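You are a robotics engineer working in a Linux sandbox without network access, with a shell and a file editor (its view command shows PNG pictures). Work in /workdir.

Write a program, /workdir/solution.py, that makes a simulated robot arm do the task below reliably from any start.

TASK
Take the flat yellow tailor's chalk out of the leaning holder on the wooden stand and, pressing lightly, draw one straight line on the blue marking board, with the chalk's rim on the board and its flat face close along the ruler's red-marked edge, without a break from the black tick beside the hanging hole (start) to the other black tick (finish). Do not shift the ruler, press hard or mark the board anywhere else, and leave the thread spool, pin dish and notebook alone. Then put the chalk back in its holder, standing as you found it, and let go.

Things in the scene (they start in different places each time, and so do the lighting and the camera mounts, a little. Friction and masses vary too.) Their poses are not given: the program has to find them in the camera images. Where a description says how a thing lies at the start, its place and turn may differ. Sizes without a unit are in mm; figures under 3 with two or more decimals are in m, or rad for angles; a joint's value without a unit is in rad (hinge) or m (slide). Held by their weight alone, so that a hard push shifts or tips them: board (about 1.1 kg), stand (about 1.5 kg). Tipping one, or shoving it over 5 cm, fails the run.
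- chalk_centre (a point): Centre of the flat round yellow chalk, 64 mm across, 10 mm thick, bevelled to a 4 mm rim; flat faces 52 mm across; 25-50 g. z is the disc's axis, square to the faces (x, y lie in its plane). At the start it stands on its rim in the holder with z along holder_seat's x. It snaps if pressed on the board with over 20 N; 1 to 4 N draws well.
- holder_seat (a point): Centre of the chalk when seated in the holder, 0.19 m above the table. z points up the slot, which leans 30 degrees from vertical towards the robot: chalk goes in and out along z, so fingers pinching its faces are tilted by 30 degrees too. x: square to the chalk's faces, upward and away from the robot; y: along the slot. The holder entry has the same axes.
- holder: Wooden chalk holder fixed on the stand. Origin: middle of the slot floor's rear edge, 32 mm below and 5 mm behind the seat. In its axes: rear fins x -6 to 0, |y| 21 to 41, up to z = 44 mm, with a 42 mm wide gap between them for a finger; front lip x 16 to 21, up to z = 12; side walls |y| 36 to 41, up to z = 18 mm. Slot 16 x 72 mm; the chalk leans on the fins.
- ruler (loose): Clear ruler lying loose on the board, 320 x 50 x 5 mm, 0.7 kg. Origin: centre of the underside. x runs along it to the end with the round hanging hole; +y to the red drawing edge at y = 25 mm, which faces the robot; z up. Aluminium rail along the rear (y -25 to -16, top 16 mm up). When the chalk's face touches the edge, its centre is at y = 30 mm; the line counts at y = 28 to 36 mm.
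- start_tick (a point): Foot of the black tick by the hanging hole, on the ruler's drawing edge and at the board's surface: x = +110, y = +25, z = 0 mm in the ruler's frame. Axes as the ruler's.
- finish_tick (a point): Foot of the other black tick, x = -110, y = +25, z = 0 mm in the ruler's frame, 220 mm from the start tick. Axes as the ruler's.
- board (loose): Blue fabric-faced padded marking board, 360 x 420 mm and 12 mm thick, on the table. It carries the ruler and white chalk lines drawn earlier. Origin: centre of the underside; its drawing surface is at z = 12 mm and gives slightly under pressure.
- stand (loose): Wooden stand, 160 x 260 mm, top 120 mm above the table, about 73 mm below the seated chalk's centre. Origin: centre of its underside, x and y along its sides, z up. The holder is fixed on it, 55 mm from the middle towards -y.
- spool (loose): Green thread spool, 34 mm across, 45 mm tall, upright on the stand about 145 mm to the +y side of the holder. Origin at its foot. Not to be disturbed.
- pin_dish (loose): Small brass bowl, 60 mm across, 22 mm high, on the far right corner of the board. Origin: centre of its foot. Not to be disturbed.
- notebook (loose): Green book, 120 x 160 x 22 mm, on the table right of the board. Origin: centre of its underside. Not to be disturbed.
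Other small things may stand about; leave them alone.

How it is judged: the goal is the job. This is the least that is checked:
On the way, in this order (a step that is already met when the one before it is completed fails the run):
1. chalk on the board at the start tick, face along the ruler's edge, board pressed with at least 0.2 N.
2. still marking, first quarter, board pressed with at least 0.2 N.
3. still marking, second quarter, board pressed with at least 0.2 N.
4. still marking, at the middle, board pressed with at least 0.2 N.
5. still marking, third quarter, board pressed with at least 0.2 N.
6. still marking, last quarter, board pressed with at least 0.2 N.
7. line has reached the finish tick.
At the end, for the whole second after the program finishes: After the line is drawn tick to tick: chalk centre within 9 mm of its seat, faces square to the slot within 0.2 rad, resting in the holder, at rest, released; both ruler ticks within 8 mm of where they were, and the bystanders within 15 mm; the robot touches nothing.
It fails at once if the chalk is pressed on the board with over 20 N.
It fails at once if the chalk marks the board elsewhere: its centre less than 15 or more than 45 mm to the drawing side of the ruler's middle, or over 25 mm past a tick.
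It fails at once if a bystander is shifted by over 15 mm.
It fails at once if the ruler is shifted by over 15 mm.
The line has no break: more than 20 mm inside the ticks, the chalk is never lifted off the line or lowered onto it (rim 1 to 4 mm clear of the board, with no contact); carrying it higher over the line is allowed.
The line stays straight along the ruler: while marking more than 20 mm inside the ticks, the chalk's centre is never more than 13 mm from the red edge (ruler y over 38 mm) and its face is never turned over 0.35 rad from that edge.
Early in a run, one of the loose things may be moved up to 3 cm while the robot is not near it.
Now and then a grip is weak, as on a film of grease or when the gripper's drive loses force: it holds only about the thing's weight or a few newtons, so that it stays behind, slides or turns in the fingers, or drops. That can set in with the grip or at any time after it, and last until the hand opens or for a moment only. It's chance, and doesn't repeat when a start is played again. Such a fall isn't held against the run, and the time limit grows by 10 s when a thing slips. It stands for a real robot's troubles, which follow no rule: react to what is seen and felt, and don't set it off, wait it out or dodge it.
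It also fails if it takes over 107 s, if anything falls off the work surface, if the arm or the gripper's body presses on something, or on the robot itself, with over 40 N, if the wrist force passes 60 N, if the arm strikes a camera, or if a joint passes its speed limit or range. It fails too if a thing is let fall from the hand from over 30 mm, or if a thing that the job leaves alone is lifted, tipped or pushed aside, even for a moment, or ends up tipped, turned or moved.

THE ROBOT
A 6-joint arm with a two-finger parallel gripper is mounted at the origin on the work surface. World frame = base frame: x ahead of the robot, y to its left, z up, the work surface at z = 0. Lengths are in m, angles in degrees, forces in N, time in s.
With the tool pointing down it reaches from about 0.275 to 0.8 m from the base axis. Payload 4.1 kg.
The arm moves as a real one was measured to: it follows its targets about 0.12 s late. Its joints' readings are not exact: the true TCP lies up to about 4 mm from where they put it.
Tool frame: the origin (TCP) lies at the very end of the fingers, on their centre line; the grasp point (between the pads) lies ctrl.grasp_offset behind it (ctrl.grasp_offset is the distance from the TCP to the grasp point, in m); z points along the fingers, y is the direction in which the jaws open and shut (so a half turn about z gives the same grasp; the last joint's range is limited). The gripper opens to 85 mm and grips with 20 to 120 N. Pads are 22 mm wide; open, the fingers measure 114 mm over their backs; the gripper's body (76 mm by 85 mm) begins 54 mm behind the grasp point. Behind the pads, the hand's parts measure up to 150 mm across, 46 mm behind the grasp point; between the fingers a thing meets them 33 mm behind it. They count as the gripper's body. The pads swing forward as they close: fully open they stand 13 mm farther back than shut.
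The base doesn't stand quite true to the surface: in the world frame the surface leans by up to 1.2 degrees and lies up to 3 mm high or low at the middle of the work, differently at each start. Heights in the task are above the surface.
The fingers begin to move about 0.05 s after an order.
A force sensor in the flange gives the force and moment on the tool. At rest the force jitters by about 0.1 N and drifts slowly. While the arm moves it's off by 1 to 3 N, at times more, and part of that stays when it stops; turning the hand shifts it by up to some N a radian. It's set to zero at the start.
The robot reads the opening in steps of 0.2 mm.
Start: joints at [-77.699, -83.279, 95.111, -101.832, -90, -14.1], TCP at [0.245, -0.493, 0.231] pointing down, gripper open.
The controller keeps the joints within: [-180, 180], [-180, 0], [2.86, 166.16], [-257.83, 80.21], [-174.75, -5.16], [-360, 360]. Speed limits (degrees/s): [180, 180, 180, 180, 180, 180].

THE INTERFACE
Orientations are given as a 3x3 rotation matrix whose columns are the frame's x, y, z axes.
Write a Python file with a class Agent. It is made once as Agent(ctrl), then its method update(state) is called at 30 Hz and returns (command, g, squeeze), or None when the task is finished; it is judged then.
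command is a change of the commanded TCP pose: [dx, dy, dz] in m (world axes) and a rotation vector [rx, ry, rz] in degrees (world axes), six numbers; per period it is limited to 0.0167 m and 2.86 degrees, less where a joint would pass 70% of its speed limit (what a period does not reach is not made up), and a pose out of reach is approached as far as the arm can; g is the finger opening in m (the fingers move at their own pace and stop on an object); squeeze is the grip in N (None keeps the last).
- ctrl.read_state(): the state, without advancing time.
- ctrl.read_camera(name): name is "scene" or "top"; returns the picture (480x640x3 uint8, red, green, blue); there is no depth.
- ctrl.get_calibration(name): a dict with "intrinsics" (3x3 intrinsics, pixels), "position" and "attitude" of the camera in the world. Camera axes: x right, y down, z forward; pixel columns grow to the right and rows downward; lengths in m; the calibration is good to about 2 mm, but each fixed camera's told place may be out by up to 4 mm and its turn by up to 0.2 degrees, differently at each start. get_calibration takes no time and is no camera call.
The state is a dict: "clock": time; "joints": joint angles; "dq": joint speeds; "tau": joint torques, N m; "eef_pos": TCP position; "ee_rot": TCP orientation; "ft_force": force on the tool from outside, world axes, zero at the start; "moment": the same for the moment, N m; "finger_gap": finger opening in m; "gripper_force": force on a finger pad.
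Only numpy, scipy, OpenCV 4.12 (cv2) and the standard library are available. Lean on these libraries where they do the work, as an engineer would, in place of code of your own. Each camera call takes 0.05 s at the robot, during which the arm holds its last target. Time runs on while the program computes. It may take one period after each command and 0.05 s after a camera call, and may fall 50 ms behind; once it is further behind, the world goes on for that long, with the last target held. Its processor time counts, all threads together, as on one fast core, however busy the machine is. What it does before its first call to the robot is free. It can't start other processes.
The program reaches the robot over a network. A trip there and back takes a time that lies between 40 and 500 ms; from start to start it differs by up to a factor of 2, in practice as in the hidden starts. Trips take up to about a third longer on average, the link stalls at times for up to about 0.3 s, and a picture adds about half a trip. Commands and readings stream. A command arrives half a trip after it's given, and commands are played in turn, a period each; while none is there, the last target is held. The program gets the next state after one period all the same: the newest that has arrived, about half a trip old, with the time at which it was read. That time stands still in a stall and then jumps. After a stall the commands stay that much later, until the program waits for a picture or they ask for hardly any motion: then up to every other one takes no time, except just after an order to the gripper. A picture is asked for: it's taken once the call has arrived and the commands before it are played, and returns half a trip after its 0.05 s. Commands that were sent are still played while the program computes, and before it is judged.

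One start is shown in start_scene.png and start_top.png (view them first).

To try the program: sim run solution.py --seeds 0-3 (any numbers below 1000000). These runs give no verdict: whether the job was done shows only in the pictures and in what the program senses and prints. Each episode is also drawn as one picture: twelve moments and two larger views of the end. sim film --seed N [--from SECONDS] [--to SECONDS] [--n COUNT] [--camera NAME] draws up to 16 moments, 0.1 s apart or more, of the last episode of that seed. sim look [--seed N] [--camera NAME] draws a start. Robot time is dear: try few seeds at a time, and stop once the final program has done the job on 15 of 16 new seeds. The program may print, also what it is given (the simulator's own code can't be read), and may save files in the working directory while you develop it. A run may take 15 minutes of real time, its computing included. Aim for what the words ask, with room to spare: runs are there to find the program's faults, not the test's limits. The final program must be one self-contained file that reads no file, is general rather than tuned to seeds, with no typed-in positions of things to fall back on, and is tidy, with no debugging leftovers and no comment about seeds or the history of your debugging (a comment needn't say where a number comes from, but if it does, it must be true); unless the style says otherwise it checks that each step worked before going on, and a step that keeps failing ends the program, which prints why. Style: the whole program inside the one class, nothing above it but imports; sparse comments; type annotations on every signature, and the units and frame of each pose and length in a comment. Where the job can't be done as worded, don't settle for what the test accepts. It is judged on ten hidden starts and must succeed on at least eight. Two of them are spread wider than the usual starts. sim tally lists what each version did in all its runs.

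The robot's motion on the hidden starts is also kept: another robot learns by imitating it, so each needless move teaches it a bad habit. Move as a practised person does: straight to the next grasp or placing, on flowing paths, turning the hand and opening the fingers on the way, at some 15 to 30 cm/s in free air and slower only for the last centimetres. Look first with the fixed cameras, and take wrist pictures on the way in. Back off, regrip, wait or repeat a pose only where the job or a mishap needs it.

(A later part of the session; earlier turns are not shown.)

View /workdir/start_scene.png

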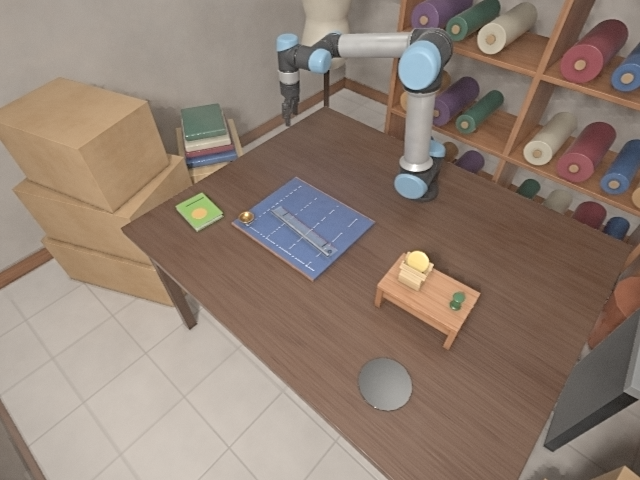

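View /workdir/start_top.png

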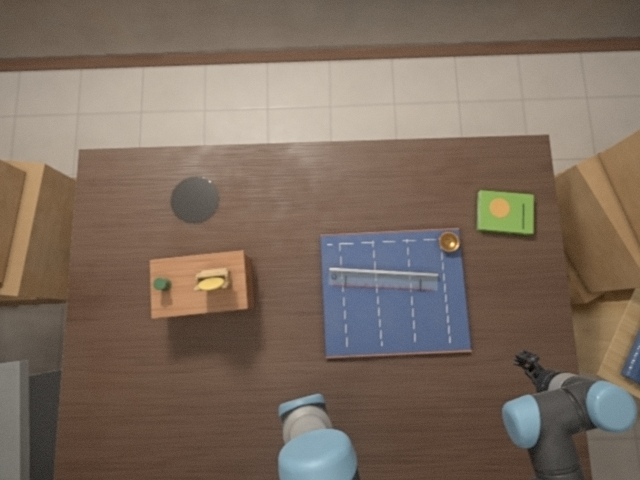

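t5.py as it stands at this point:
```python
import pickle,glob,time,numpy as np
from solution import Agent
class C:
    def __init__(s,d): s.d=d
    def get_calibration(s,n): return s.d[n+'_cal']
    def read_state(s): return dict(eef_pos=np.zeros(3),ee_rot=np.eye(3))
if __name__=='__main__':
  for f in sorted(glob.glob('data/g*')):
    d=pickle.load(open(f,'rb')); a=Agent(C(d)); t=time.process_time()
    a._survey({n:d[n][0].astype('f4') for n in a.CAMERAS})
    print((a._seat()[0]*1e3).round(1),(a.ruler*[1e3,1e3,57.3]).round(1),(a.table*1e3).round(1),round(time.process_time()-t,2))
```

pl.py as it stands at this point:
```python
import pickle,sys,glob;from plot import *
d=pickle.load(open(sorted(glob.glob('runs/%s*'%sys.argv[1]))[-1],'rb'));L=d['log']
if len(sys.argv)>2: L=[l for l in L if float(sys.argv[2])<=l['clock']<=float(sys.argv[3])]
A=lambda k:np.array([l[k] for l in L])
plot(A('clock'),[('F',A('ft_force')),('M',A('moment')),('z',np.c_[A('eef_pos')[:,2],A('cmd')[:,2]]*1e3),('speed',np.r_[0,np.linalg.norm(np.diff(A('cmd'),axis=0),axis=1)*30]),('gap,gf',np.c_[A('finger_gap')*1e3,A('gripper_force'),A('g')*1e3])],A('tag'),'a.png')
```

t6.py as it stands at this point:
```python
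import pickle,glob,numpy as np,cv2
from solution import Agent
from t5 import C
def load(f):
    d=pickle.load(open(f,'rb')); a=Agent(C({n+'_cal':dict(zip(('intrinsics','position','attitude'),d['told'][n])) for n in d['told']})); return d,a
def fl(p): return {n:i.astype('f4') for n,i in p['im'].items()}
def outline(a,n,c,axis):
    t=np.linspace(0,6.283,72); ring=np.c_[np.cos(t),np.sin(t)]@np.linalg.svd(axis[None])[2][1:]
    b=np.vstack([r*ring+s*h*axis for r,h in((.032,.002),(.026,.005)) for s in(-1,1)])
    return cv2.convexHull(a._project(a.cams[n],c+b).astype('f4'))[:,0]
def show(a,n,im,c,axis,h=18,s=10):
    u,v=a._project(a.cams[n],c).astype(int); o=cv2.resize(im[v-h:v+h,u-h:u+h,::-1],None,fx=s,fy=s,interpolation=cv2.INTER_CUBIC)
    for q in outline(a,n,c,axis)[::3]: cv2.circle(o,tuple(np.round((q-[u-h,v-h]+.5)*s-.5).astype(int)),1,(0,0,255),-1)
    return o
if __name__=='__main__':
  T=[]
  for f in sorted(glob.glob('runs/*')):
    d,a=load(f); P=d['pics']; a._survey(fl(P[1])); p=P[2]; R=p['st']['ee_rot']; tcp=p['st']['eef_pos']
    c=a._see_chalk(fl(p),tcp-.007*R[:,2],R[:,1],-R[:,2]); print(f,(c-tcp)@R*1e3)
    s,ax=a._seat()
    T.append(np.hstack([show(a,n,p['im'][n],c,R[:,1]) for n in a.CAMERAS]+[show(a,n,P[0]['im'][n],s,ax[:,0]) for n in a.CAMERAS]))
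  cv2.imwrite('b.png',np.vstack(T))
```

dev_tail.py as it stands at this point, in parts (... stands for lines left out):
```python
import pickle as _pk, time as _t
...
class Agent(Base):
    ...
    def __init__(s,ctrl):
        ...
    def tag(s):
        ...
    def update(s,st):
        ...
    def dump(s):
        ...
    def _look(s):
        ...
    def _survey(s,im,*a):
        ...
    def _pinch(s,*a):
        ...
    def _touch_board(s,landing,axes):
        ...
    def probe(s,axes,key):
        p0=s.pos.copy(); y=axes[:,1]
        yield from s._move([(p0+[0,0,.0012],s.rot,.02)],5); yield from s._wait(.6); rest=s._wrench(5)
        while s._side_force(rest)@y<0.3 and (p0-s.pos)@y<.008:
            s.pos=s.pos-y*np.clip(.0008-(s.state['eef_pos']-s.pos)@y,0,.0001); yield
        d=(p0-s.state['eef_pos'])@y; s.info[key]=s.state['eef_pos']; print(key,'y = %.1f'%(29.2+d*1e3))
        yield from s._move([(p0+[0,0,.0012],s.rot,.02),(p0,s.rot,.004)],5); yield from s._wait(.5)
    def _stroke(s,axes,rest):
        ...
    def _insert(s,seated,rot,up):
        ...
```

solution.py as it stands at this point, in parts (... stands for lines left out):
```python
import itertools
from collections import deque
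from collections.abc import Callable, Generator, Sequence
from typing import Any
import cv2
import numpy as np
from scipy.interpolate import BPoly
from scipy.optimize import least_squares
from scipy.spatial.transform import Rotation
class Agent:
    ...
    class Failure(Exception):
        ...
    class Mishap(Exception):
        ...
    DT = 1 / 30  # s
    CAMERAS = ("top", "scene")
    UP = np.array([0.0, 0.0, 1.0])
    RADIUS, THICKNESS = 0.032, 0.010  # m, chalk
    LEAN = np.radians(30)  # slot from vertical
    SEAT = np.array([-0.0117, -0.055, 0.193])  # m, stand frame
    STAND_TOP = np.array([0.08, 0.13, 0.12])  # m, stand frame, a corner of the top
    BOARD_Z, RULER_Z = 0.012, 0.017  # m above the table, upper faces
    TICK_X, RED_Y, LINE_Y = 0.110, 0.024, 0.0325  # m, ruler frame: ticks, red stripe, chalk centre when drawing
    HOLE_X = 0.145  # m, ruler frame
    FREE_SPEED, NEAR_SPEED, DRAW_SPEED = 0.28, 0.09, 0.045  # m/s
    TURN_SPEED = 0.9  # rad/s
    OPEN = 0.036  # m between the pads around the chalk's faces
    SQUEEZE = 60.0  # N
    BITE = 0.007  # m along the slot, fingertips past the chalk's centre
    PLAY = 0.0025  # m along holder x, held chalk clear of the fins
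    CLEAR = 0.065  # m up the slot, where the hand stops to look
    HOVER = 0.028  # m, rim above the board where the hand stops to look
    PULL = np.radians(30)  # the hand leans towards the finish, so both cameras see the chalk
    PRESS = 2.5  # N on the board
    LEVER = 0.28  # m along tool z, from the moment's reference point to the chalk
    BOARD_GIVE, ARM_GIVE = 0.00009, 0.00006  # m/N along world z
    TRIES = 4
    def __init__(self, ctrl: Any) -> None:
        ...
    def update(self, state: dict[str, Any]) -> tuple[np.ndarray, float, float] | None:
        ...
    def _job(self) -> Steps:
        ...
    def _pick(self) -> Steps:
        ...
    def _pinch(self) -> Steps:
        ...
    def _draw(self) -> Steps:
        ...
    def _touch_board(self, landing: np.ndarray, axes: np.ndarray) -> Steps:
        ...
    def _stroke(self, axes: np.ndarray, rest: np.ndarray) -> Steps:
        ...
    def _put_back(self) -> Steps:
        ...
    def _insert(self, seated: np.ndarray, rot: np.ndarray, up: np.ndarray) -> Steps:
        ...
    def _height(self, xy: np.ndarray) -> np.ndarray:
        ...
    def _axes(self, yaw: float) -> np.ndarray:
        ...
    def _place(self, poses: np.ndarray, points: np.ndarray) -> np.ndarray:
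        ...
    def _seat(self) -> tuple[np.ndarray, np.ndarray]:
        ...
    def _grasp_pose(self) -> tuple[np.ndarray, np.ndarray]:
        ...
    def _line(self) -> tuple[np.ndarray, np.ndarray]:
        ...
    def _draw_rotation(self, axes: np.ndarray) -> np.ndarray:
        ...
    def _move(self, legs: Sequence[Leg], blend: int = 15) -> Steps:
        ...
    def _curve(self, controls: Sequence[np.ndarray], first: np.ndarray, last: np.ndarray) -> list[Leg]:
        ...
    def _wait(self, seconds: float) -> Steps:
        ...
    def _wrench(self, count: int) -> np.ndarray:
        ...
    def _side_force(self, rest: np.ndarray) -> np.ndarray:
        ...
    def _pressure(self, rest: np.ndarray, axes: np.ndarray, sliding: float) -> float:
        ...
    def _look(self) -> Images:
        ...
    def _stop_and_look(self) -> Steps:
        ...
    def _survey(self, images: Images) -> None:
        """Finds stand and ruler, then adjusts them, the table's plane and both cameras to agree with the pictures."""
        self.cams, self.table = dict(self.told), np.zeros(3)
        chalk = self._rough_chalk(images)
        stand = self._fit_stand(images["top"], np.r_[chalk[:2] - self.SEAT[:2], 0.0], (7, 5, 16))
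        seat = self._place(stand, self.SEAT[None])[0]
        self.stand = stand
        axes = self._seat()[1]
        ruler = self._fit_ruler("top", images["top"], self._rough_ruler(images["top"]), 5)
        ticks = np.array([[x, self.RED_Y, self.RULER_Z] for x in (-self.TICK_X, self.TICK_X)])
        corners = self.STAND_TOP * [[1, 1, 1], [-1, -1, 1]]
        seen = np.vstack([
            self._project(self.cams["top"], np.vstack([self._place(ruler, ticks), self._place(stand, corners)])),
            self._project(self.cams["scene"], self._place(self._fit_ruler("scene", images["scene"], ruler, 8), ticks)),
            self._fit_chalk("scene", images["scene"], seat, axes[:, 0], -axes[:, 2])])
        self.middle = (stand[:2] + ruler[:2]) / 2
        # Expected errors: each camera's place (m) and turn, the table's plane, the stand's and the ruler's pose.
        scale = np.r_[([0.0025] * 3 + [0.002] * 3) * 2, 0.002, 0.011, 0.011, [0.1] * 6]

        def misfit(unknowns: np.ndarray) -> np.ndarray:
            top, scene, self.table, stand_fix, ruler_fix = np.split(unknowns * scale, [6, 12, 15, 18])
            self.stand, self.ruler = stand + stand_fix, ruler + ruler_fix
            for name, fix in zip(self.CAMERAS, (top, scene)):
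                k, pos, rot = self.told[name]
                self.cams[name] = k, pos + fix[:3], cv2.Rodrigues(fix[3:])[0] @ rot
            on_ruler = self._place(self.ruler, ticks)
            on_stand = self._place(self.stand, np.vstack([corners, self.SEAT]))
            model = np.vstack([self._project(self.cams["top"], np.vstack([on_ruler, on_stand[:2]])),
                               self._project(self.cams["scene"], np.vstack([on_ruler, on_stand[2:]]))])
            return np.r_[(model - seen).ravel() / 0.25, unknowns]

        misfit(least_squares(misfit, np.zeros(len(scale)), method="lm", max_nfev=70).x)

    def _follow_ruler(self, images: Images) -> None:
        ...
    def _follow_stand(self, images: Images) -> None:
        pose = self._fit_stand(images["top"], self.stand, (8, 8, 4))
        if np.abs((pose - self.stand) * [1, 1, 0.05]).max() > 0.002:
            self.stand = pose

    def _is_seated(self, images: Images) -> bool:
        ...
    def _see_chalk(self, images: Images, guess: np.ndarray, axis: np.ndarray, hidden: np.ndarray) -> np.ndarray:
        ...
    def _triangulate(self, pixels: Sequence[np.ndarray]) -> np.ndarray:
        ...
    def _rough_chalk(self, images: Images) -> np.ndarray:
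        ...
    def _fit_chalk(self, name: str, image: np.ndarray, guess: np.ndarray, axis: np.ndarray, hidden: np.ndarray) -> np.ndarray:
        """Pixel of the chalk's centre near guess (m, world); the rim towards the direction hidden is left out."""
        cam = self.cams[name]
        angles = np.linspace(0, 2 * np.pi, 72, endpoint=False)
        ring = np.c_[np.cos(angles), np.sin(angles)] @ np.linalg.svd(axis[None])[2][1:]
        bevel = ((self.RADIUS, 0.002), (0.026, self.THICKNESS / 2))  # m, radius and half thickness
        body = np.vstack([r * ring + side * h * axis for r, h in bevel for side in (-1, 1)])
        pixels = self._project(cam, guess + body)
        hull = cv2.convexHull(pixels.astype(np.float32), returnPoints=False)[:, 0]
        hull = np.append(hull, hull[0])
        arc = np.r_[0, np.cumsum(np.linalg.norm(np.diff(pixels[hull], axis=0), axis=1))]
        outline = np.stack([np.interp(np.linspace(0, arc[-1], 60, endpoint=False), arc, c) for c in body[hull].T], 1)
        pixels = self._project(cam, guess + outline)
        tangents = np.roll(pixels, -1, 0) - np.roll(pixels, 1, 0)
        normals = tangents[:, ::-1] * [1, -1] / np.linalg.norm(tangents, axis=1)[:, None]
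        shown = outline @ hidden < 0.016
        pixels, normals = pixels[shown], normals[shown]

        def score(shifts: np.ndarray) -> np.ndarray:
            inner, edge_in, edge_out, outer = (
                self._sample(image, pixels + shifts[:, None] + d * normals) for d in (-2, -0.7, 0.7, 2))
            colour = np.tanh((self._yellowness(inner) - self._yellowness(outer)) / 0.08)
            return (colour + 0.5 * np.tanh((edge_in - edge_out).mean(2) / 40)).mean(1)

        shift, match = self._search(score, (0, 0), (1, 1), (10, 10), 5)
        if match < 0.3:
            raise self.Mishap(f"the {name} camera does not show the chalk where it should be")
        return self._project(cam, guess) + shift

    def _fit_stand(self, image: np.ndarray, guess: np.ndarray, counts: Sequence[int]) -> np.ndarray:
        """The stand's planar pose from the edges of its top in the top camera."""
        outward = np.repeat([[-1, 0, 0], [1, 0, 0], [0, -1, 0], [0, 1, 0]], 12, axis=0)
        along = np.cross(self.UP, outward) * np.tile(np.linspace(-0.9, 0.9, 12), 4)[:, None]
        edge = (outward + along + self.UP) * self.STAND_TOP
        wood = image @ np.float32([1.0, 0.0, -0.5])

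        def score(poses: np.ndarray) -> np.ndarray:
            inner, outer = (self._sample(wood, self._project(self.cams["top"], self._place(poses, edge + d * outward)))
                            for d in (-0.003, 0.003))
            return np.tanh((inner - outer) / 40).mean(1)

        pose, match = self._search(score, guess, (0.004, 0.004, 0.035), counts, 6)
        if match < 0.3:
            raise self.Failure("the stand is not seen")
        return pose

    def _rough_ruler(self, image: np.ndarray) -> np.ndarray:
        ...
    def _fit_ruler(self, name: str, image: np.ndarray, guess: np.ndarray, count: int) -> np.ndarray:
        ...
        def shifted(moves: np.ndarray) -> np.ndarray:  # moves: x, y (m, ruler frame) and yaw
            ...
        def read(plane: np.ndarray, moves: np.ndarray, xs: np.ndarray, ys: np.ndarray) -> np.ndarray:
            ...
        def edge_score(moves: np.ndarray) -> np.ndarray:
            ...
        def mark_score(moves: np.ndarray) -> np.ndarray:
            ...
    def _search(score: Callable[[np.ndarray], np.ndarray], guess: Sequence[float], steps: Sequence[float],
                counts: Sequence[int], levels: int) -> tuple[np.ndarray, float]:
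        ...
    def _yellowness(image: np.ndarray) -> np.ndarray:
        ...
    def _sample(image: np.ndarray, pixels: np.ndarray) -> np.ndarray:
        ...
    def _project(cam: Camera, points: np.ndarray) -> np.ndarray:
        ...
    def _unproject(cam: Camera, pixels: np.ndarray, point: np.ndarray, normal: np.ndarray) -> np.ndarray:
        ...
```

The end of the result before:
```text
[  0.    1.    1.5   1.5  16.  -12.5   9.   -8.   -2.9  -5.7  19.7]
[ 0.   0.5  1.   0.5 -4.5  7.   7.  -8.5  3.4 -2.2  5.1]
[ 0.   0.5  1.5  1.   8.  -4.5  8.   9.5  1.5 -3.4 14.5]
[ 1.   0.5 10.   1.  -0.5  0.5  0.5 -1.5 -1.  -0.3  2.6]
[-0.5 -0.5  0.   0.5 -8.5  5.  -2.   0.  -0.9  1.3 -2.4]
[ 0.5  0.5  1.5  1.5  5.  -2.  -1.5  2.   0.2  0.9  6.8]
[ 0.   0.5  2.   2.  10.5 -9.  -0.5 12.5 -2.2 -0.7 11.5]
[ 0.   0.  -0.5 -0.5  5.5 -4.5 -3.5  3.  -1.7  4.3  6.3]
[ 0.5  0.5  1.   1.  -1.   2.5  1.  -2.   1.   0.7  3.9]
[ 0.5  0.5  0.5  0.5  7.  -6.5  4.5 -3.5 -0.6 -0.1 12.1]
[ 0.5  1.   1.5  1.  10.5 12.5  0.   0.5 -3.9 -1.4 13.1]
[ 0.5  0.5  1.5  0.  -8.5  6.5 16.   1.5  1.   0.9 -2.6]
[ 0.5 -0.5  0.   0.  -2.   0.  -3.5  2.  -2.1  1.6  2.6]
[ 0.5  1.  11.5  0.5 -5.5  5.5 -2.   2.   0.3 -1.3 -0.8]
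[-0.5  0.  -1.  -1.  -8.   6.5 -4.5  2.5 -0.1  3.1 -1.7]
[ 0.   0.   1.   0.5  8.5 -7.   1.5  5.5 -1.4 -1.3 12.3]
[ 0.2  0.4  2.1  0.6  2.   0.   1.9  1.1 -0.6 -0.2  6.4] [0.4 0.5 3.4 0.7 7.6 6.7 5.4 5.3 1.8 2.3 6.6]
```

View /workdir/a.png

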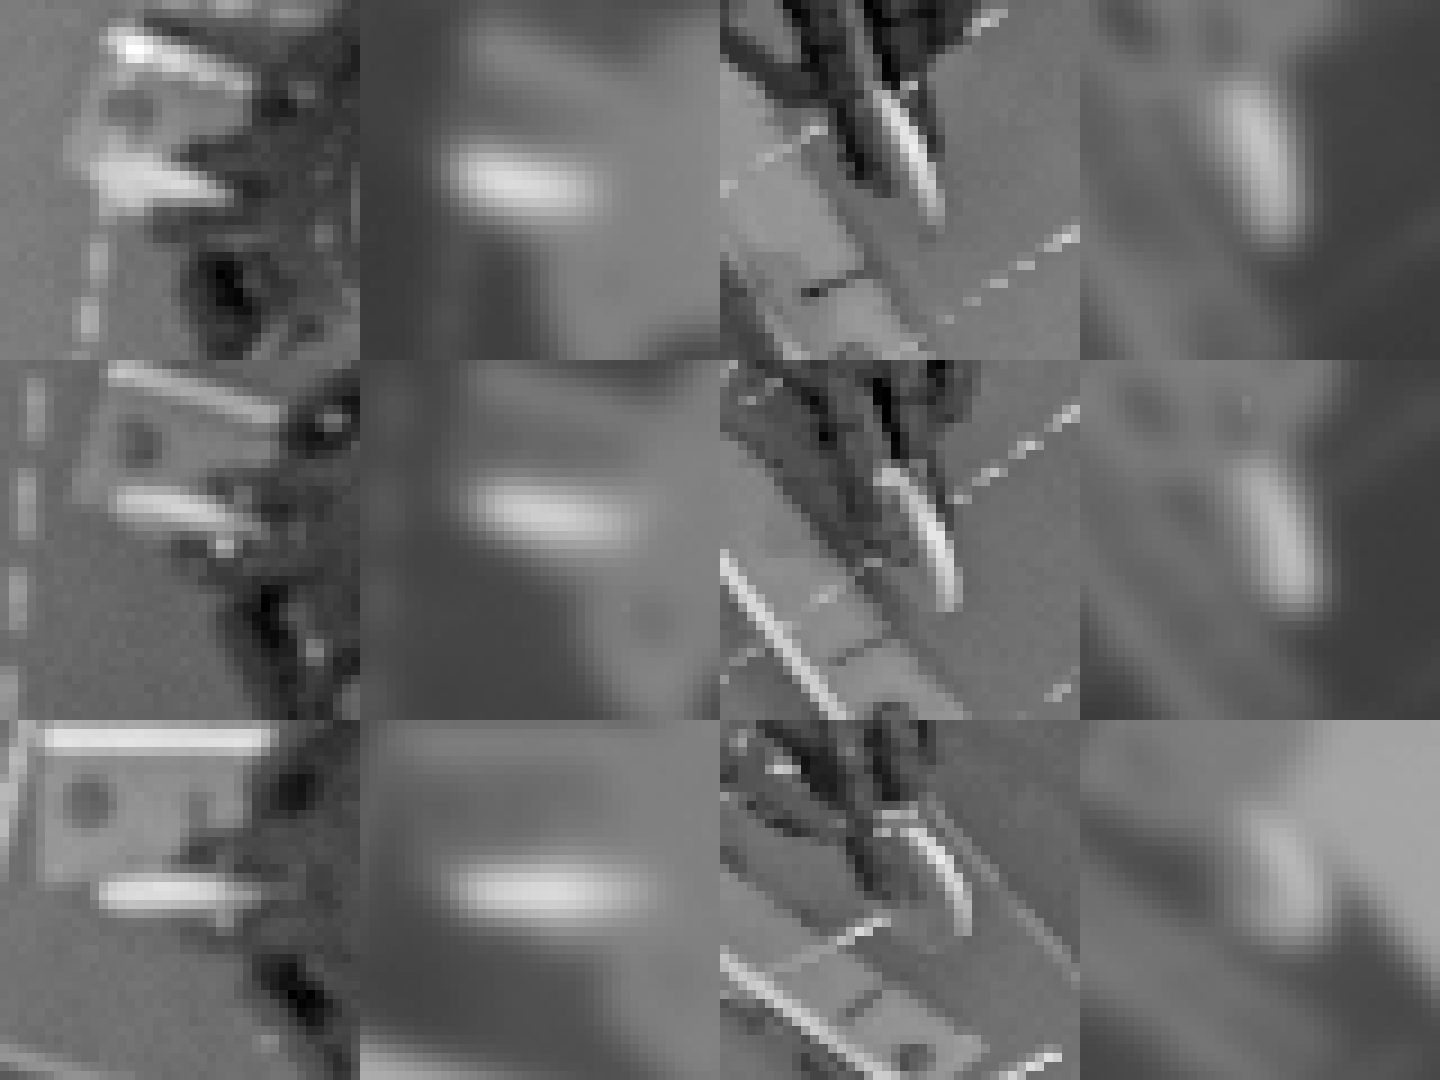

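```bash
cd /workdir; python3 - <<'E'
s=open('solution.py').read()
def rep(a,b):
    global s
    assert s.count(a)==1,a
    s=s.replace(a,b)
rep('''        stand = self._fit_stand(images["top"], np.r_[chalk[:2] - self.SEAT[:2], 0.0], (7, 5, 16))
        seat = self._place(stand, self.SEAT[None])[0]
        self.stand = stand
        axes = self._seat()[1]
        ruler = self._fit_ruler("top", images["top"], self._rough_ruler(images["top"]), 5)
        ticks = np.array([[x, self.RED_Y, self.RULER_Z] for x in (-self.TICK_X, self.TICK_X)])
        corners = self.STAND_TOP * [[1, 1, 1], [-1, -1, 1]]
        seen = np.vstack([
            self._project(self.cams["top"], np.vstack([self._place(ruler, ticks), self._place(stand, corners)])),
            self._project(self.cams["scene"], self._place(self._fit_ruler("scene", images["scene"], ruler, 8), ticks)),
            self._fit_chalk("scene", images["scene"], seat, axes[:, 0], -axes[:, 2])])
''','''        stand = self._fit_stand("top", images["top"], np.r_[chalk[:2] - self.SEAT[:2], 0.0], (7, 5, 16))
        ruler = self._fit_ruler("top", images["top"], self._rough_ruler(images["top"]), 5)
        fits = {"top": (stand, ruler), "scene": (self._fit_stand("scene", images["scene"], stand, (6, 6, 1)),
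                                                 self._fit_ruler("scene", images["scene"], ruler, 8))}
        ticks = np.array([[x, self.RED_Y, self.RULER_Z] for x in (-self.TICK_X, self.TICK_X)])
        corners = self.STAND_TOP * [[-1, 0.5, 1], [0, -1, 1]]

        def landmarks(name: str, stand_pose: np.ndarray, ruler_pose: np.ndarray) -> np.ndarray:
            return self._project(self.cams[name], np.vstack([self._place(stand_pose, corners), self._place(ruler_pose, ticks)]))

        seen = np.array([landmarks(name, *fits[name]) for name in self.CAMERAS])
        noise = np.array([[0.25, 0.25, 0.12, 0.12], [0.4, 0.4, 0.3, 0.3]])[..., None]  # px
''')
rep('''            on_ruler = self._place(self.ruler, ticks)
            on_stand = self._place(self.stand, np.vstack([corners, self.SEAT]))
            model = np.vstack([self._project(self.cams["top"], np.vstack([on_ruler, on_stand[:2]])),
                               self._project(self.cams["scene"], np.vstack([on_ruler, on_stand[2:]]))])
            return np.r_[(model - seen).ravel() / 0.25, unknowns]
''','''            model = np.array([landmarks(name, self.stand, self.ruler) for name in self.CAMERAS])
            return np.r_[((model - seen) / noise).ravel(), unknowns]
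''')
rep('self._fit_stand(images["top"], self.stand','self._fit_stand("top", images["top"], self.stand')
rep('''    def _fit_stand(self, image: np.ndarray, guess: np.ndarray, counts: Sequence[int]) -> np.ndarray:
        """The stand's planar pose from the edges of its top in the top camera."""
        outward = np.repeat([[-1, 0, 0], [1, 0, 0], [0, -1, 0], [0, 1, 0]], 12, axis=0)
        along = np.cross(self.UP, outward) * np.tile(np.linspace(-0.9, 0.9, 12), 4)[:, None]
''','''    def _fit_stand(self, name: str, image: np.ndarray, guess: np.ndarray, counts: Sequence[int]) -> np.ndarray:
        """The stand's planar pose from the edges of its top; from the side only the far edges stand out."""
        sides = [[-1, 0, 0], [0, -1, 0]] + ([[1, 0, 0], [0, 1, 0]] if name == "top" else [])
        per_side = 48 // len(sides)
        outward = np.repeat(sides, per_side, axis=0)
        along = np.cross(self.UP, outward) * np.tile(np.linspace(-0.9, 0.9, per_side), len(sides))[:, None]
''')
rep('self._project(self.cams["top"], self._place(poses, edge','self._project(self.cams[name], self._place(poses, edge')
rep('"the stand is not seen"','f"the {name} camera does not show the stand"')
rep('''            return np.tanh((inner - outer) / 40).mean(1)''','''            return np.tanh((inner - outer) / 60).mean(1)''')
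rep('''        if match < 0.3:
            raise self.Failure''','''        if match < 0.15:
            raise self.Failure''')
open('solution.py','w').write(s)
E
OMP_NUM_THREADS=1 python3 t5.py
cat > cal_tail.py <<'E'

Dev=Agent
class Agent(Dev):
    PROBE=True; LINE_Y=0.036
    def _see_chalk(s,images,guess,*a): return guess-[0,0,.006]
    def _touch_board(s,landing,axes):
        yield from s._wait(.5); rest=s._wrench(4)
        while s._pressure(rest,axes,0)<.6:
            s.pos=s.pos-s.UP*np.clip(s.pos[2]-s.state['eef_pos'][2]+.0011,0,.00011); yield
        s.info['touch']=s.state['eef_pos']; s.pos=np.r_[s.pos[:2],s.state['eef_pos'][2]-.0003]
        yield from s._wait(.6)
        return rest
E
sed -i 's/(p0-s.pos)@y<.008/(p0-s.pos)@y<.018/' dev_tail.py
mv runs runs_old; mkdir runs; cat solution.py dev_tail.py cal_tail.py > cal.py; sim run cal.py --seeds 0-4 | grep -v drawn,
```

```text
[506.1 197.5 196.1] [ 498.7 -209.9   88.9] [1.5 1.  9.5] 0.15
[457.5 258.3 193.9] [ 635.1 -137.7   68. ] [ 0.2 -2.4  2.8] 0.12
[377.2 285.  196.5] [ 570.  -166.8   75.2] [ 1.  -8.2  8.1] 0.12
[589.9 180.1 193.8] [ 533.6 -222.8   43.7] [-0.2 -5.9  6.8] 0.12
[492.3 341.8 189.7] [ 637.8 -230.4   80.7] [-0.5 11.5 -7.9] 0.11
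[475.2 375.9 195.5] [ 584.9 -274.4   44.6] [ 0.2 -6.5  6.2] 0.12
[556.6 352.4 196.5] [ 571.7 -186.4   73.1] [ 0.7 -1.7 11.2] 0.12
[520.1 252.8 192.9] [ 527.8 -250.6   70. ] [-0.  -1.6 -0.5] 0.12
[527.  211.3 193.5] [ 513.6 -147.4   99.1] [0.1 0.6 2.3] 0.11
[568.9 190.  193. ] [ 533.4 -160.8   74.7] [ 0.3 -4.  -2. ] 0.12
[500.4 135.4 194.9] [ 613.1 -233.7   95. ] [ 0.7 -3.8  5.9] 0.12
[512.7 149.1 204.5] [ 408.3 -231.9   77.5] [ 4.6 51.4 27. ] 0.12
[594.2 183.6 193.9] [ 529.3 -245.8   74.4] [0.3 9.  1.5] 0.11
[435.8 164.  192.9] [ 519.8 -205.2   78.1] [-0.4 -2.7  1.3] 0.13
[489.1 328.6 191. ] [ 607.2 -105.1   98.2] [-0.6  4.5 -5.6] 0.14
[604.5 177.8 194.1] [ 489.5 -260.    56.8] [0.6 2.  2.2] 0.13
seed 0: ran (44.75 s, 0.27 s of it while the program computed)
  peaks (forces smoothed over 0.04 s; joint_speed as a share of its limit): {'wrist_N': 9.85, 'joint_speed': 0.41}
  printed:
    id 627790
    survey t=0.6 seat [506.  197.6 196.3] yaw -14.4 ruler [ 498.8 -209.8   88.9] table [1.5 0.5 9.9]
    survey t=4.7 seat [506.4 197.9 196.4] yaw -14.5 ruler [ 498.6 -209.4   88.7] table [ 1.6  0.5 10.2]
    pinch shift -0.2 peak 0.3 N end 0.1
    p0 y = 35.6
    stroke 6.7 s  N(M) 2.3..3.0 mean 2.7  Fz 2.1..3.6 mean 2.9 side -0.1..0.1 slope -0.0112 seen -0.0102
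    p1 y = 37.5
    insert err 2.4 side peak 0.6
seed 1: ran (47.21 s, 0.18 s of it while the program computed)
  peaks (forces smoothed over 0.04 s; joint_speed as a share of its limit): {'wrist_N': 11.16, 'joint_speed': 0.35}
  printed:
    id 121497
    survey t=0.6 seat [457.5 258.3 194. ] yaw 1.2 ruler [ 635.1 -137.7   68.1] table [ 0.2 -3.2  2.8]
    survey t=5.0 seat [457.6 258.5 194.2] yaw 1.0 ruler [ 635.  -137.6   68.2] table [ 0.3 -4.3  3.1]
    pinch shift -0.6 peak 0.2 N end 0.1
    p0 y = 36.3
    stroke 6.6 s  N(M) 2.1..2.5 mean 2.3  Fz 0.9..1.7 mean 1.3 side -0.1..0.0 slope 0.0081 seen -0.0013
    p1 y = 36.8
    insert err 4.1 side peak 0.3
seed 2: ran (48.04 s, 0.17 s of it while the program computed)
  peaks (forces smoothed over 0.04 s; joint_speed as a share of its limit): {'wrist_N': 7.67, 'joint_speed': 0.34}
  printed:
    id 490251
    survey t=0.7 seat [556.7 352.5 196.5] yaw -10.3 ruler [ 571.9 -186.4   73. ] table [ 0.7 -1.4 11.3]
    survey t=5.5 seat [556.7 352.6 196.5] yaw -10.5 ruler [ 571.8 -186.3   73. ] table [ 0.7 -1.1 11. ]
    pinch shift -1.5 peak 0.2 N end 0.1
    p0 y = 33.7
    stroke 6.7 s  N(M) 1.7..2.5 mean 2.2  Fz 1.5..2.8 mean 2.3 side -0.1..0.0 slope -0.0136 seen -0.0102
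    p1 y = 34.6
    insert err 1.1 side peak 0.5
seed 3: ran (44.55 s, 0.18 s of it while the program computed)
  peaks (forces smoothed over 0.04 s; joint_speed as a share of its limit): {'wrist_N': 8.72, 'joint_speed': 0.3}
  printed:
    id 824464
    survey t=0.7 seat [594.2 183.4 193.9] yaw 0.0 ruler [ 529.2 -245.7   74.4] table [0.3 8.  1.9]
    survey t=4.9 seat [594.3 183.6 194. ] yaw -0.0 ruler [ 529.4 -245.5   74.5] table [0.4 8.7 1.9]
    pinch shift -4.6 peak 0.3 N end 0.1
    p0 y = 32.4
    stroke 6.5 s  N(M) 2.0..2.6 mean 2.4  Fz 1.4..2.9 mean 2.2 side -0.0..0.1 slope -0.0104 seen -0.0042
    p1 y = 32.3
    insert err 0.8 side peak 0.4
seed 4: stopped at 39.55 s: the force at the wrist passed 60 N (39.55 s, 0.17 s of it while the program computed)
  peaks (forces smoothed over 0.04 s; joint_speed as a share of its limit): {'wrist_N': 60.29, 'joint_speed': 0.31}
  printed:
    id 720415
    survey t=0.5 seat [568.6 189.8 193. ] yaw -0.8 ruler [ 533.2 -161.1   74.6] table [ 0.3 -4.8 -1.5]
    survey t=4.7 seat [569.8 196.1 192.3] yaw -0.7 ruler [ 535.3 -157.5   74.5] table [ 0.5  0.4 -7.7]
    pinch shift 1.4 peak 0.5 N end 0.2
    p0 y = 35.3
    stroke 6.3 s  N(M) 2.0..2.6 mean 2.4  Fz 1.8..3.0 mean 2.5 side -0.1..0.1 slope 0.0071 seen 0.0073
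    p1 y = 38.1
5 run
```

```bash
cd /workdir; python3 pl.py 720415 33 40; cat > vp.py <<'E'
import sys
from t6 import *
d,a=load(sorted(glob.glob('runs/%s*'%sys.argv[1]))[-1]); T=[]
for p in d['pics']:
    r=[]
    for n in a.CAMERAS:
        u,v=a._project(a.cams[n],p['st']['eef_pos']).astype(int)
        o=cv2.getRectSubPix(p['im'][n],(80,80),(float(u),float(v+10)))
        r.append(cv2.resize(o[...,::-1],None,fx=4.5,fy=4.5,interpolation=cv2.INTER_CUBIC))
    T.append(np.vstack(r))
cv2.imwrite('b.png',np.hstack(T[1:]))
E
python3 vp.py 720415
```

View /workdir/a.png

View /workdir/b.png

```text
Traceback (most recent call last):
  File "/workdir/pl.py", line 2, in <module>
    d=pickle.load(open(sorted(glob.glob('runs/%s*'%sys.argv[1]))[-1],'rb'));L=d['log']
                       ~~~~~~~~~~~~~~~~~~~~~~~~~~~~~~~~~~~~~~~~~^^^^
IndexError: list index out of range
Traceback (most recent call last):
  File "/workdir/vp.py", line 3, in <module>
    d,a=load(sorted(glob.glob('runs/%s*'%sys.argv[1]))[-1]); T=[]
             ~~~~~~~~~~~~~~~~~~~~~~~~~~~~~~~~~~~~~~~~~^^^^
IndexError: list index out of range
```

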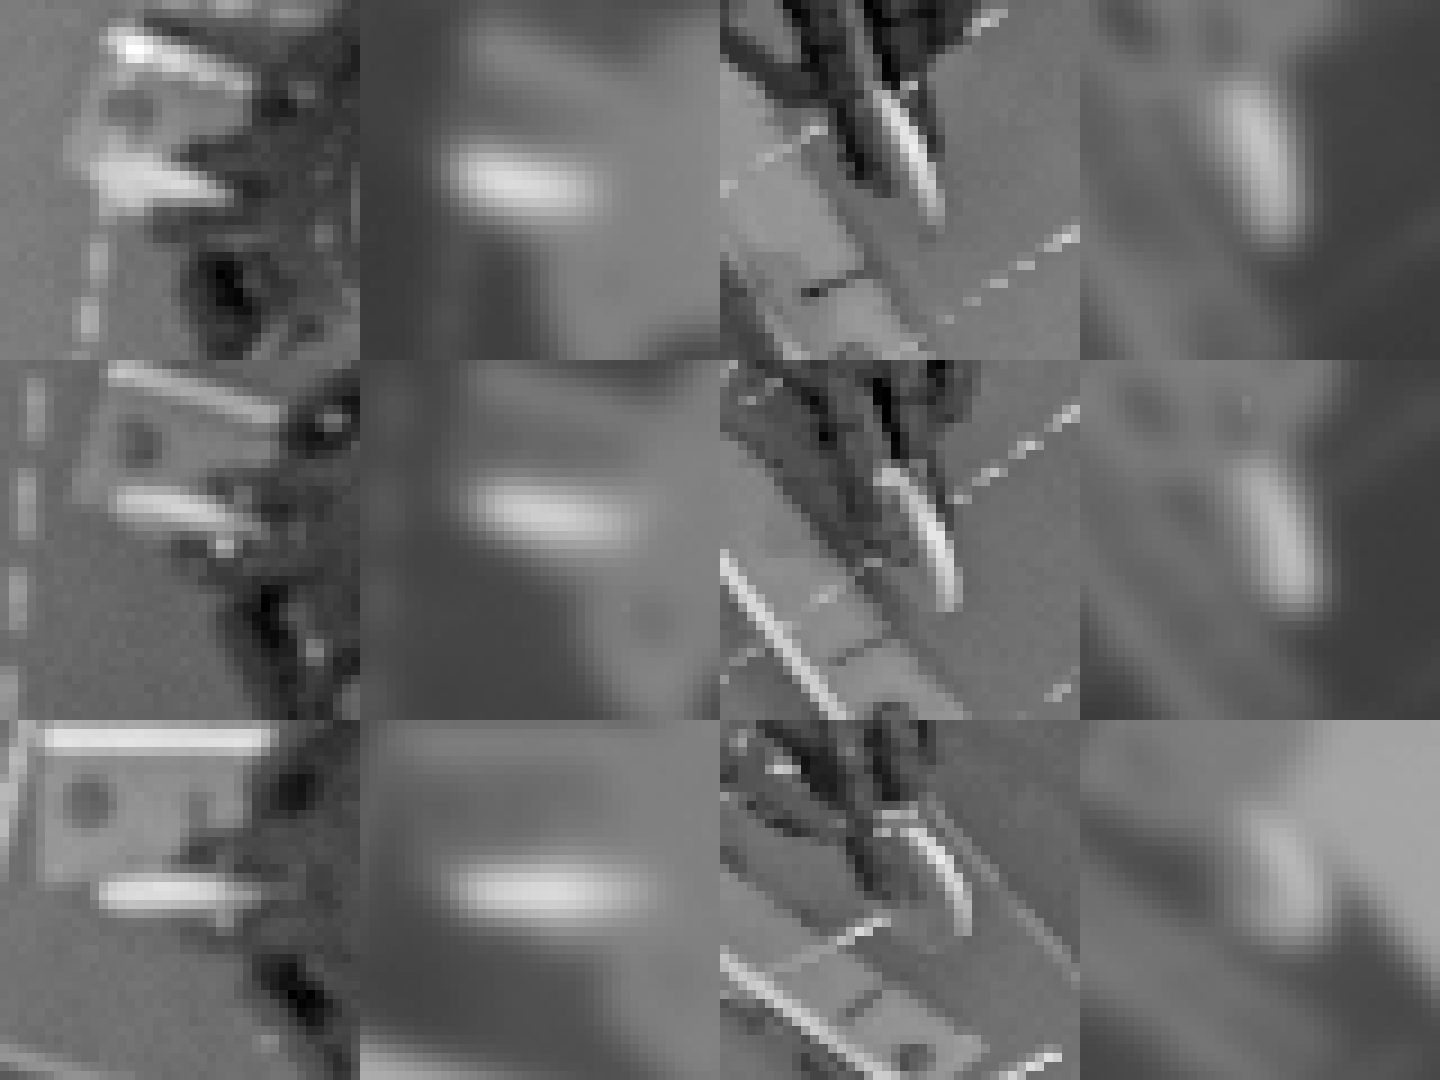

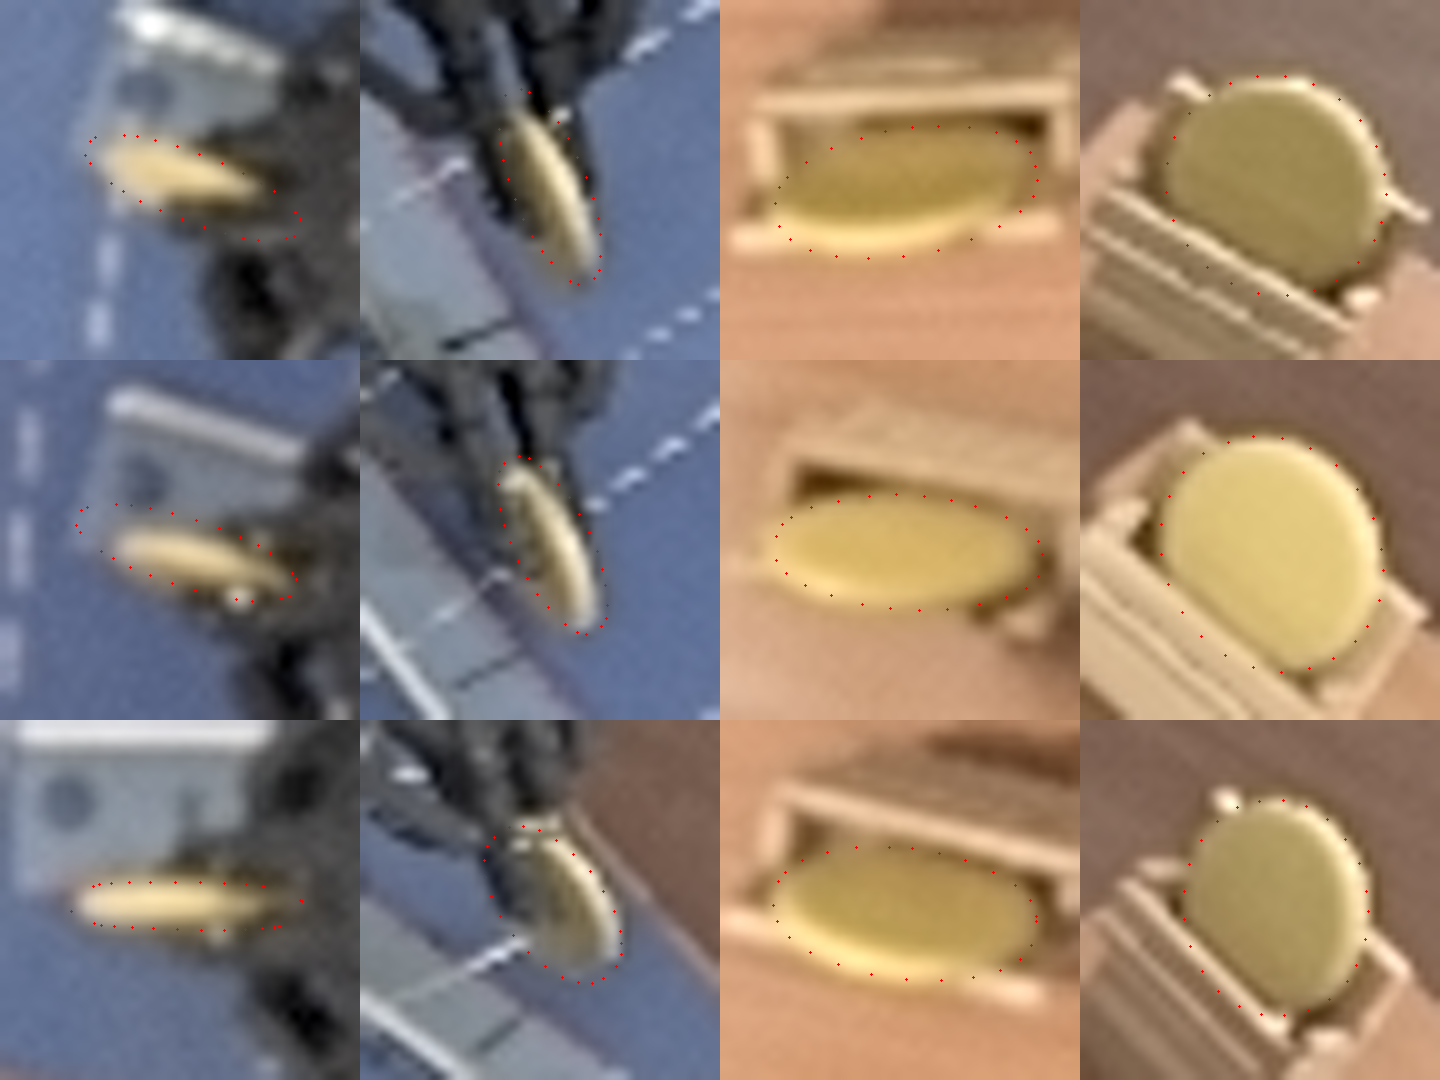

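```bash
cd /workdir; cat > fit2.py <<'E'
import numpy as np,cv2
from t6 import *
def surface(axis):
    B=np.linalg.svd(axis[None])[2][1:]
    prof=[(0,.005),(.026,.005),(.032,.002),(.032,-.002),(.026,-.005),(0,-.005)]
    P=[];N=[];A=[]
    t=np.linspace(0,2*np.pi,180,endpoint=False); ring=np.c_[np.cos(t),np.sin(t)]@B
    for (r0,h0),(r1,h1) in zip(prof,prof[1:]):
        L=np.hypot(r1-r0,h1-h0); m=int(L/.0008)
        for u in (np.arange(m)+.5)/m:
            r,h=r0+(r1-r0)*u,h0+(h1-h0)*u
            P.append(r*ring+h*axis); N.append((h0-h1)/L*ring+(r1-r0)/L*axis); A.append(np.full(180,r*2*np.pi/180*L/m))
    return np.vstack(P),np.vstack(N),np.concatenate(A)
def fit(a,n,im,bg,c,R,bite=.007,sy=None,sc=1.7,wy=1.0,reach=7,dbg=None,pad=1.0,nb=1,ridge=0.05):
    cam=a.cams[n]; P,N,A=surface(R[:,1]); v=cam[1]-c; dist=np.linalg.norm(v); v/=dist
    sy=sy or (0.8 if n=='top' else 0.55)
    k=N@v>0; P,N,A=P[k],N[k],A[k]*(N[k]@v)*(cam[0][0,0]/dist)**2
    c0=a._project(cam,c); S=4;H=19; org=np.round(c0)-H
    def splat(px,w):
        q=np.round((px-org+.5)*S-.5).astype(int); n_=(2*H+1)*S; ok=((q>=0)&(q<n_)).all(1)
        return np.bincount(q[ok,1]*n_+q[ok,0],w[ok],n_*n_).reshape(n_,n_).astype('f4')*S*S
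    px=a._project(cam,c+P)
    hand=np.zeros(((2*H+1)*S,)*2,'u1')
    import itertools
    boxes=[((-.011,.011),(s*.005,s*.013),(bite,-.05)) for s in(-1,1)]+[((-.02,.02),(-.05,.05),(-.042,-.1)),((-.038,.038),(-.04,.04),(-.066,-.12))]
    for b in boxes:
        q=a._project(cam,c+np.array(list(itertools.product(*b)))@R.T)
        if b[1][0]*b[1][1]>0 and b[1][0]*(R[:,1]@v)<0:
            m=np.zeros_like(hand); cv2.fillConvexPoly(m,cv2.convexHull(np.round((q-org+.5)*S-.5).astype('i4')),1)
            hand|=m&(cv2.blur(splat(px,A),(3,3))<.3)
        else: cv2.fillConvexPoly(hand,cv2.convexHull(np.round((q-org+.5)*S-.5).astype('i4')),1)
    hand=hand.astype('f4')
    base=[splat(px,A)]+[splat(px,A*(N[:,i]-np.average(N[:,i],weights=A))) for i in range(3)]
    ch=[([.3,.59,.11],sy,wy),([.5,.5,-1],sc,1.)]
    g=np.stack(np.meshgrid(np.arange(2*H+1),np.arange(2*H+1)),-1).reshape(-1,2).astype('f4')
    down=lambda x,s:cv2.GaussianBlur(x,(0,0),s*S)[S//2::S,S//2::S].ravel()
    org2=org+.125
    terms=[]
    for w,s,wt in ch:
        if wt==0: continue
        al=down(base[0],s); hd=down(hand,s)
        W=(down(base[0],2.5)>.03)*np.exp(-4*down(hand,pad+s*.5))
        k=W>.05
        X=np.stack([down(b*(1-hand),s)[k] for b in base[:1+3*nb]]+[hd[k]],1)
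        terms.append((im@np.float32(w),bg@np.float32(w),k,W[k],np.clip(1-np.maximum(down(np.maximum(base[0],hand),s),0),0,1)[k],X,wt))
    def score(sh):
        tot=0
        for I,Bg,k,W,free,X,wt in terms:
            at=org2+g[k]+sh[:,None]
            y=a._sample(I,at)*W; b=a._sample(Bg,at)*free*W
            XW=X*W[:,None]; lam=np.diag([0]+[ridge]*(X.shape[1]-2)+[.01])*(XW[:,0]@XW[:,0])*.3
            pr=lambda u:u-(u@XW)@np.linalg.inv(XW.T@XW+lam)@XW.T
            y,b=pr(y),pr(b); s=np.clip((y*b).sum(1)/(b*b).sum(1),.6,1.1)
            tot=tot+wt*np.log(((y-s[:,None]*b)**2).mean(1)+4)
        return -tot
    I=cv2.GaussianBlur(a._yellowness(im),(0,0),.5); T=down(base[0]*(1-hand),1.7); T0=(T-T.mean())
    s0,_=a._search(lambda sh:a._sample(I,org2+g+sh[:,None])@T0,(0,0),(1,1),(reach,reach),2)
    sh,val=a._search(score,s0,(.7,.7),(3,3),5)
    return c0+sh,c0+s0
def cases():
    for f in sorted(glob.glob('runs/*')):
        d,a=load(f)
        if 'p1' not in d['info']: continue
        P=d['pics']; p=P[2]; a.cams,a.table,a.middle,a.ruler,a.stand=p['cams'],p['table'],p['middle'],p['ruler'],p['stand']
        yield f,d,a,P,p
def err(a,d,p,c):
    reach=c-p['st']['eef_pos']; ax=a._axes(a.ruler[2]); o=a._place(a.ruler,np.array([[.11,.0292,.044]]))[0]; I=d['info']
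    return np.array([(I['touch']+reach-o)@ax[:,2],(I['p0']+reach-o)@ax[:,1],(I['p1']+reach-o)@ax[:,1]])*1e3
if __name__=='__main__':
  T=[]
  for kw in (dict(),dict(wy=0),dict(wy=0,nb=0),dict(wy=.5,ridge=.3),dict(wy=1,nb=0)):
    E=[]
    for f,d,a,P,p in cases():
        R=p['st']['ee_rot']; g=p['st']['eef_pos']-.007*R[:,2]
        r=[fit(a,n,fl(p)[n],fl(P[1])[n],g,R,**kw) for n in a.CAMERAS]
        c=a._triangulate([x[0] for x in r]); E.append(np.r_[err(a,d,p,c),(c-g)@R*1e3,err(a,d,p,g)])
        if not kw: T.append(np.hstack([show(a,n,p['im'][n],c,R[:,1],s=8) for n in a.CAMERAS]))
    print(kw);print(np.round(E,1)); print('mean',np.mean(E,0).round(1),'sd',np.std(E,0).round(1))
  T+=[T[0]*0]*(-len(T)%3); cv2.imwrite('b.png',np.vstack([np.hstack(T[i:i+3]) for i in range(0,len(T),3)]))
E
python3 fit2.py
```

View /workdir/b.png

```text
{}
[[-0.9  1.   0.6 -1.7  1.3 -2.  -3.5 -0.3 -0.8]
 [-3.7  0.2 -0.7  6.2 -2.  -2.6 -2.9  2.3  1.4]
 [-2.4  1.6 -0.3  6.2  1.2 -1.6 -0.8  0.4 -1.5]
 [-1.1 -0.   0.1 -1.6 -3.7 -5.5 -6.6  3.7  3.8]]
mean [-2.   0.7 -0.1  2.3 -0.8 -2.9 -3.4  1.5  0.7] sd [1.2 0.7 0.5 3.9 2.2 1.5 2.1 1.6 2.1]
{'wy': 0}
[[ 0.8  0.5 -0.  -1.6  0.8 -4.  -3.5 -0.3 -0.8]
 [-2.8  0.5 -0.4  6.1 -1.8 -3.6 -2.9  2.3  1.4]
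 [-0.3  1.  -0.9  4.5  0.6 -3.1 -0.8  0.4 -1.5]
 [ 0.3 -0.4 -0.3 -2.1 -4.1 -6.7 -6.6  3.7  3.8]]
mean [-0.5  0.4 -0.4  1.7 -1.1 -4.4 -3.4  1.5  0.7] sd [1.4 0.5 0.3 3.6 2.  1.4 2.1 1.6 2.1]
{'wy': 0, 'nb': 0}
[[ 1.6  0.8  0.3 -1.8  1.1 -4.8 -3.5 -0.3 -0.8]
 [-2.7  1.1  0.2  5.8 -1.1 -3.7 -2.9  2.3  1.4]
 [ 4.1  1.9  0.   2.1  1.5 -6.8 -0.8  0.4 -1.5]
 [ 1.2 -0.1 -0.  -2.9 -3.8 -7.4 -6.6  3.7  3.8]]
mean [ 1.   0.9  0.1  0.8 -0.6 -5.7 -3.4  1.5  0.7] sd [2.4 0.7 0.1 3.4 2.1 1.5 2.1 1.6 2.1]
{'wy': 0.5, 'ridge': 0.3}
[[ 0.1  0.7  0.3 -1.4  1.  -3.4 -3.5 -0.3 -0.8]
 [-3.   0.5 -0.4  5.8 -1.7 -3.3 -2.9  2.3  1.4]
 [ 1.2  1.6 -0.3  4.2  1.2 -4.6 -0.8  0.4 -1.5]
 [ 0.  -0.1 -0.  -2.2 -3.8 -6.4 -6.6  3.7  3.8]]
mean [-0.4  0.7 -0.1  1.6 -0.8 -4.4 -3.4  1.5  0.7] sd [1.5 0.6 0.3 3.4 2.1 1.2 2.1 1.6 2.1]
{'wy': 1, 'nb': 0}
[[ 1.8  0.9  0.5 -2.2  1.2 -4.8 -3.5 -0.3 -0.8]
 [-2.5  0.7 -0.2  5.4 -1.5 -3.6 -2.9  2.3  1.4]
 [ 3.1  2.4  0.4  2.4  2.  -5.9 -0.8  0.4 -1.5]
 [ 1.1 -0.1 -0.  -3.  -3.8 -7.1 -6.6  3.7  3.8]]
mean [ 0.9  1.   0.2  0.6 -0.5 -5.4 -3.4  1.5  0.7] sd [2.1 0.9 0.3 3.4 2.3 1.3 2.1 1.6 2.1]
```

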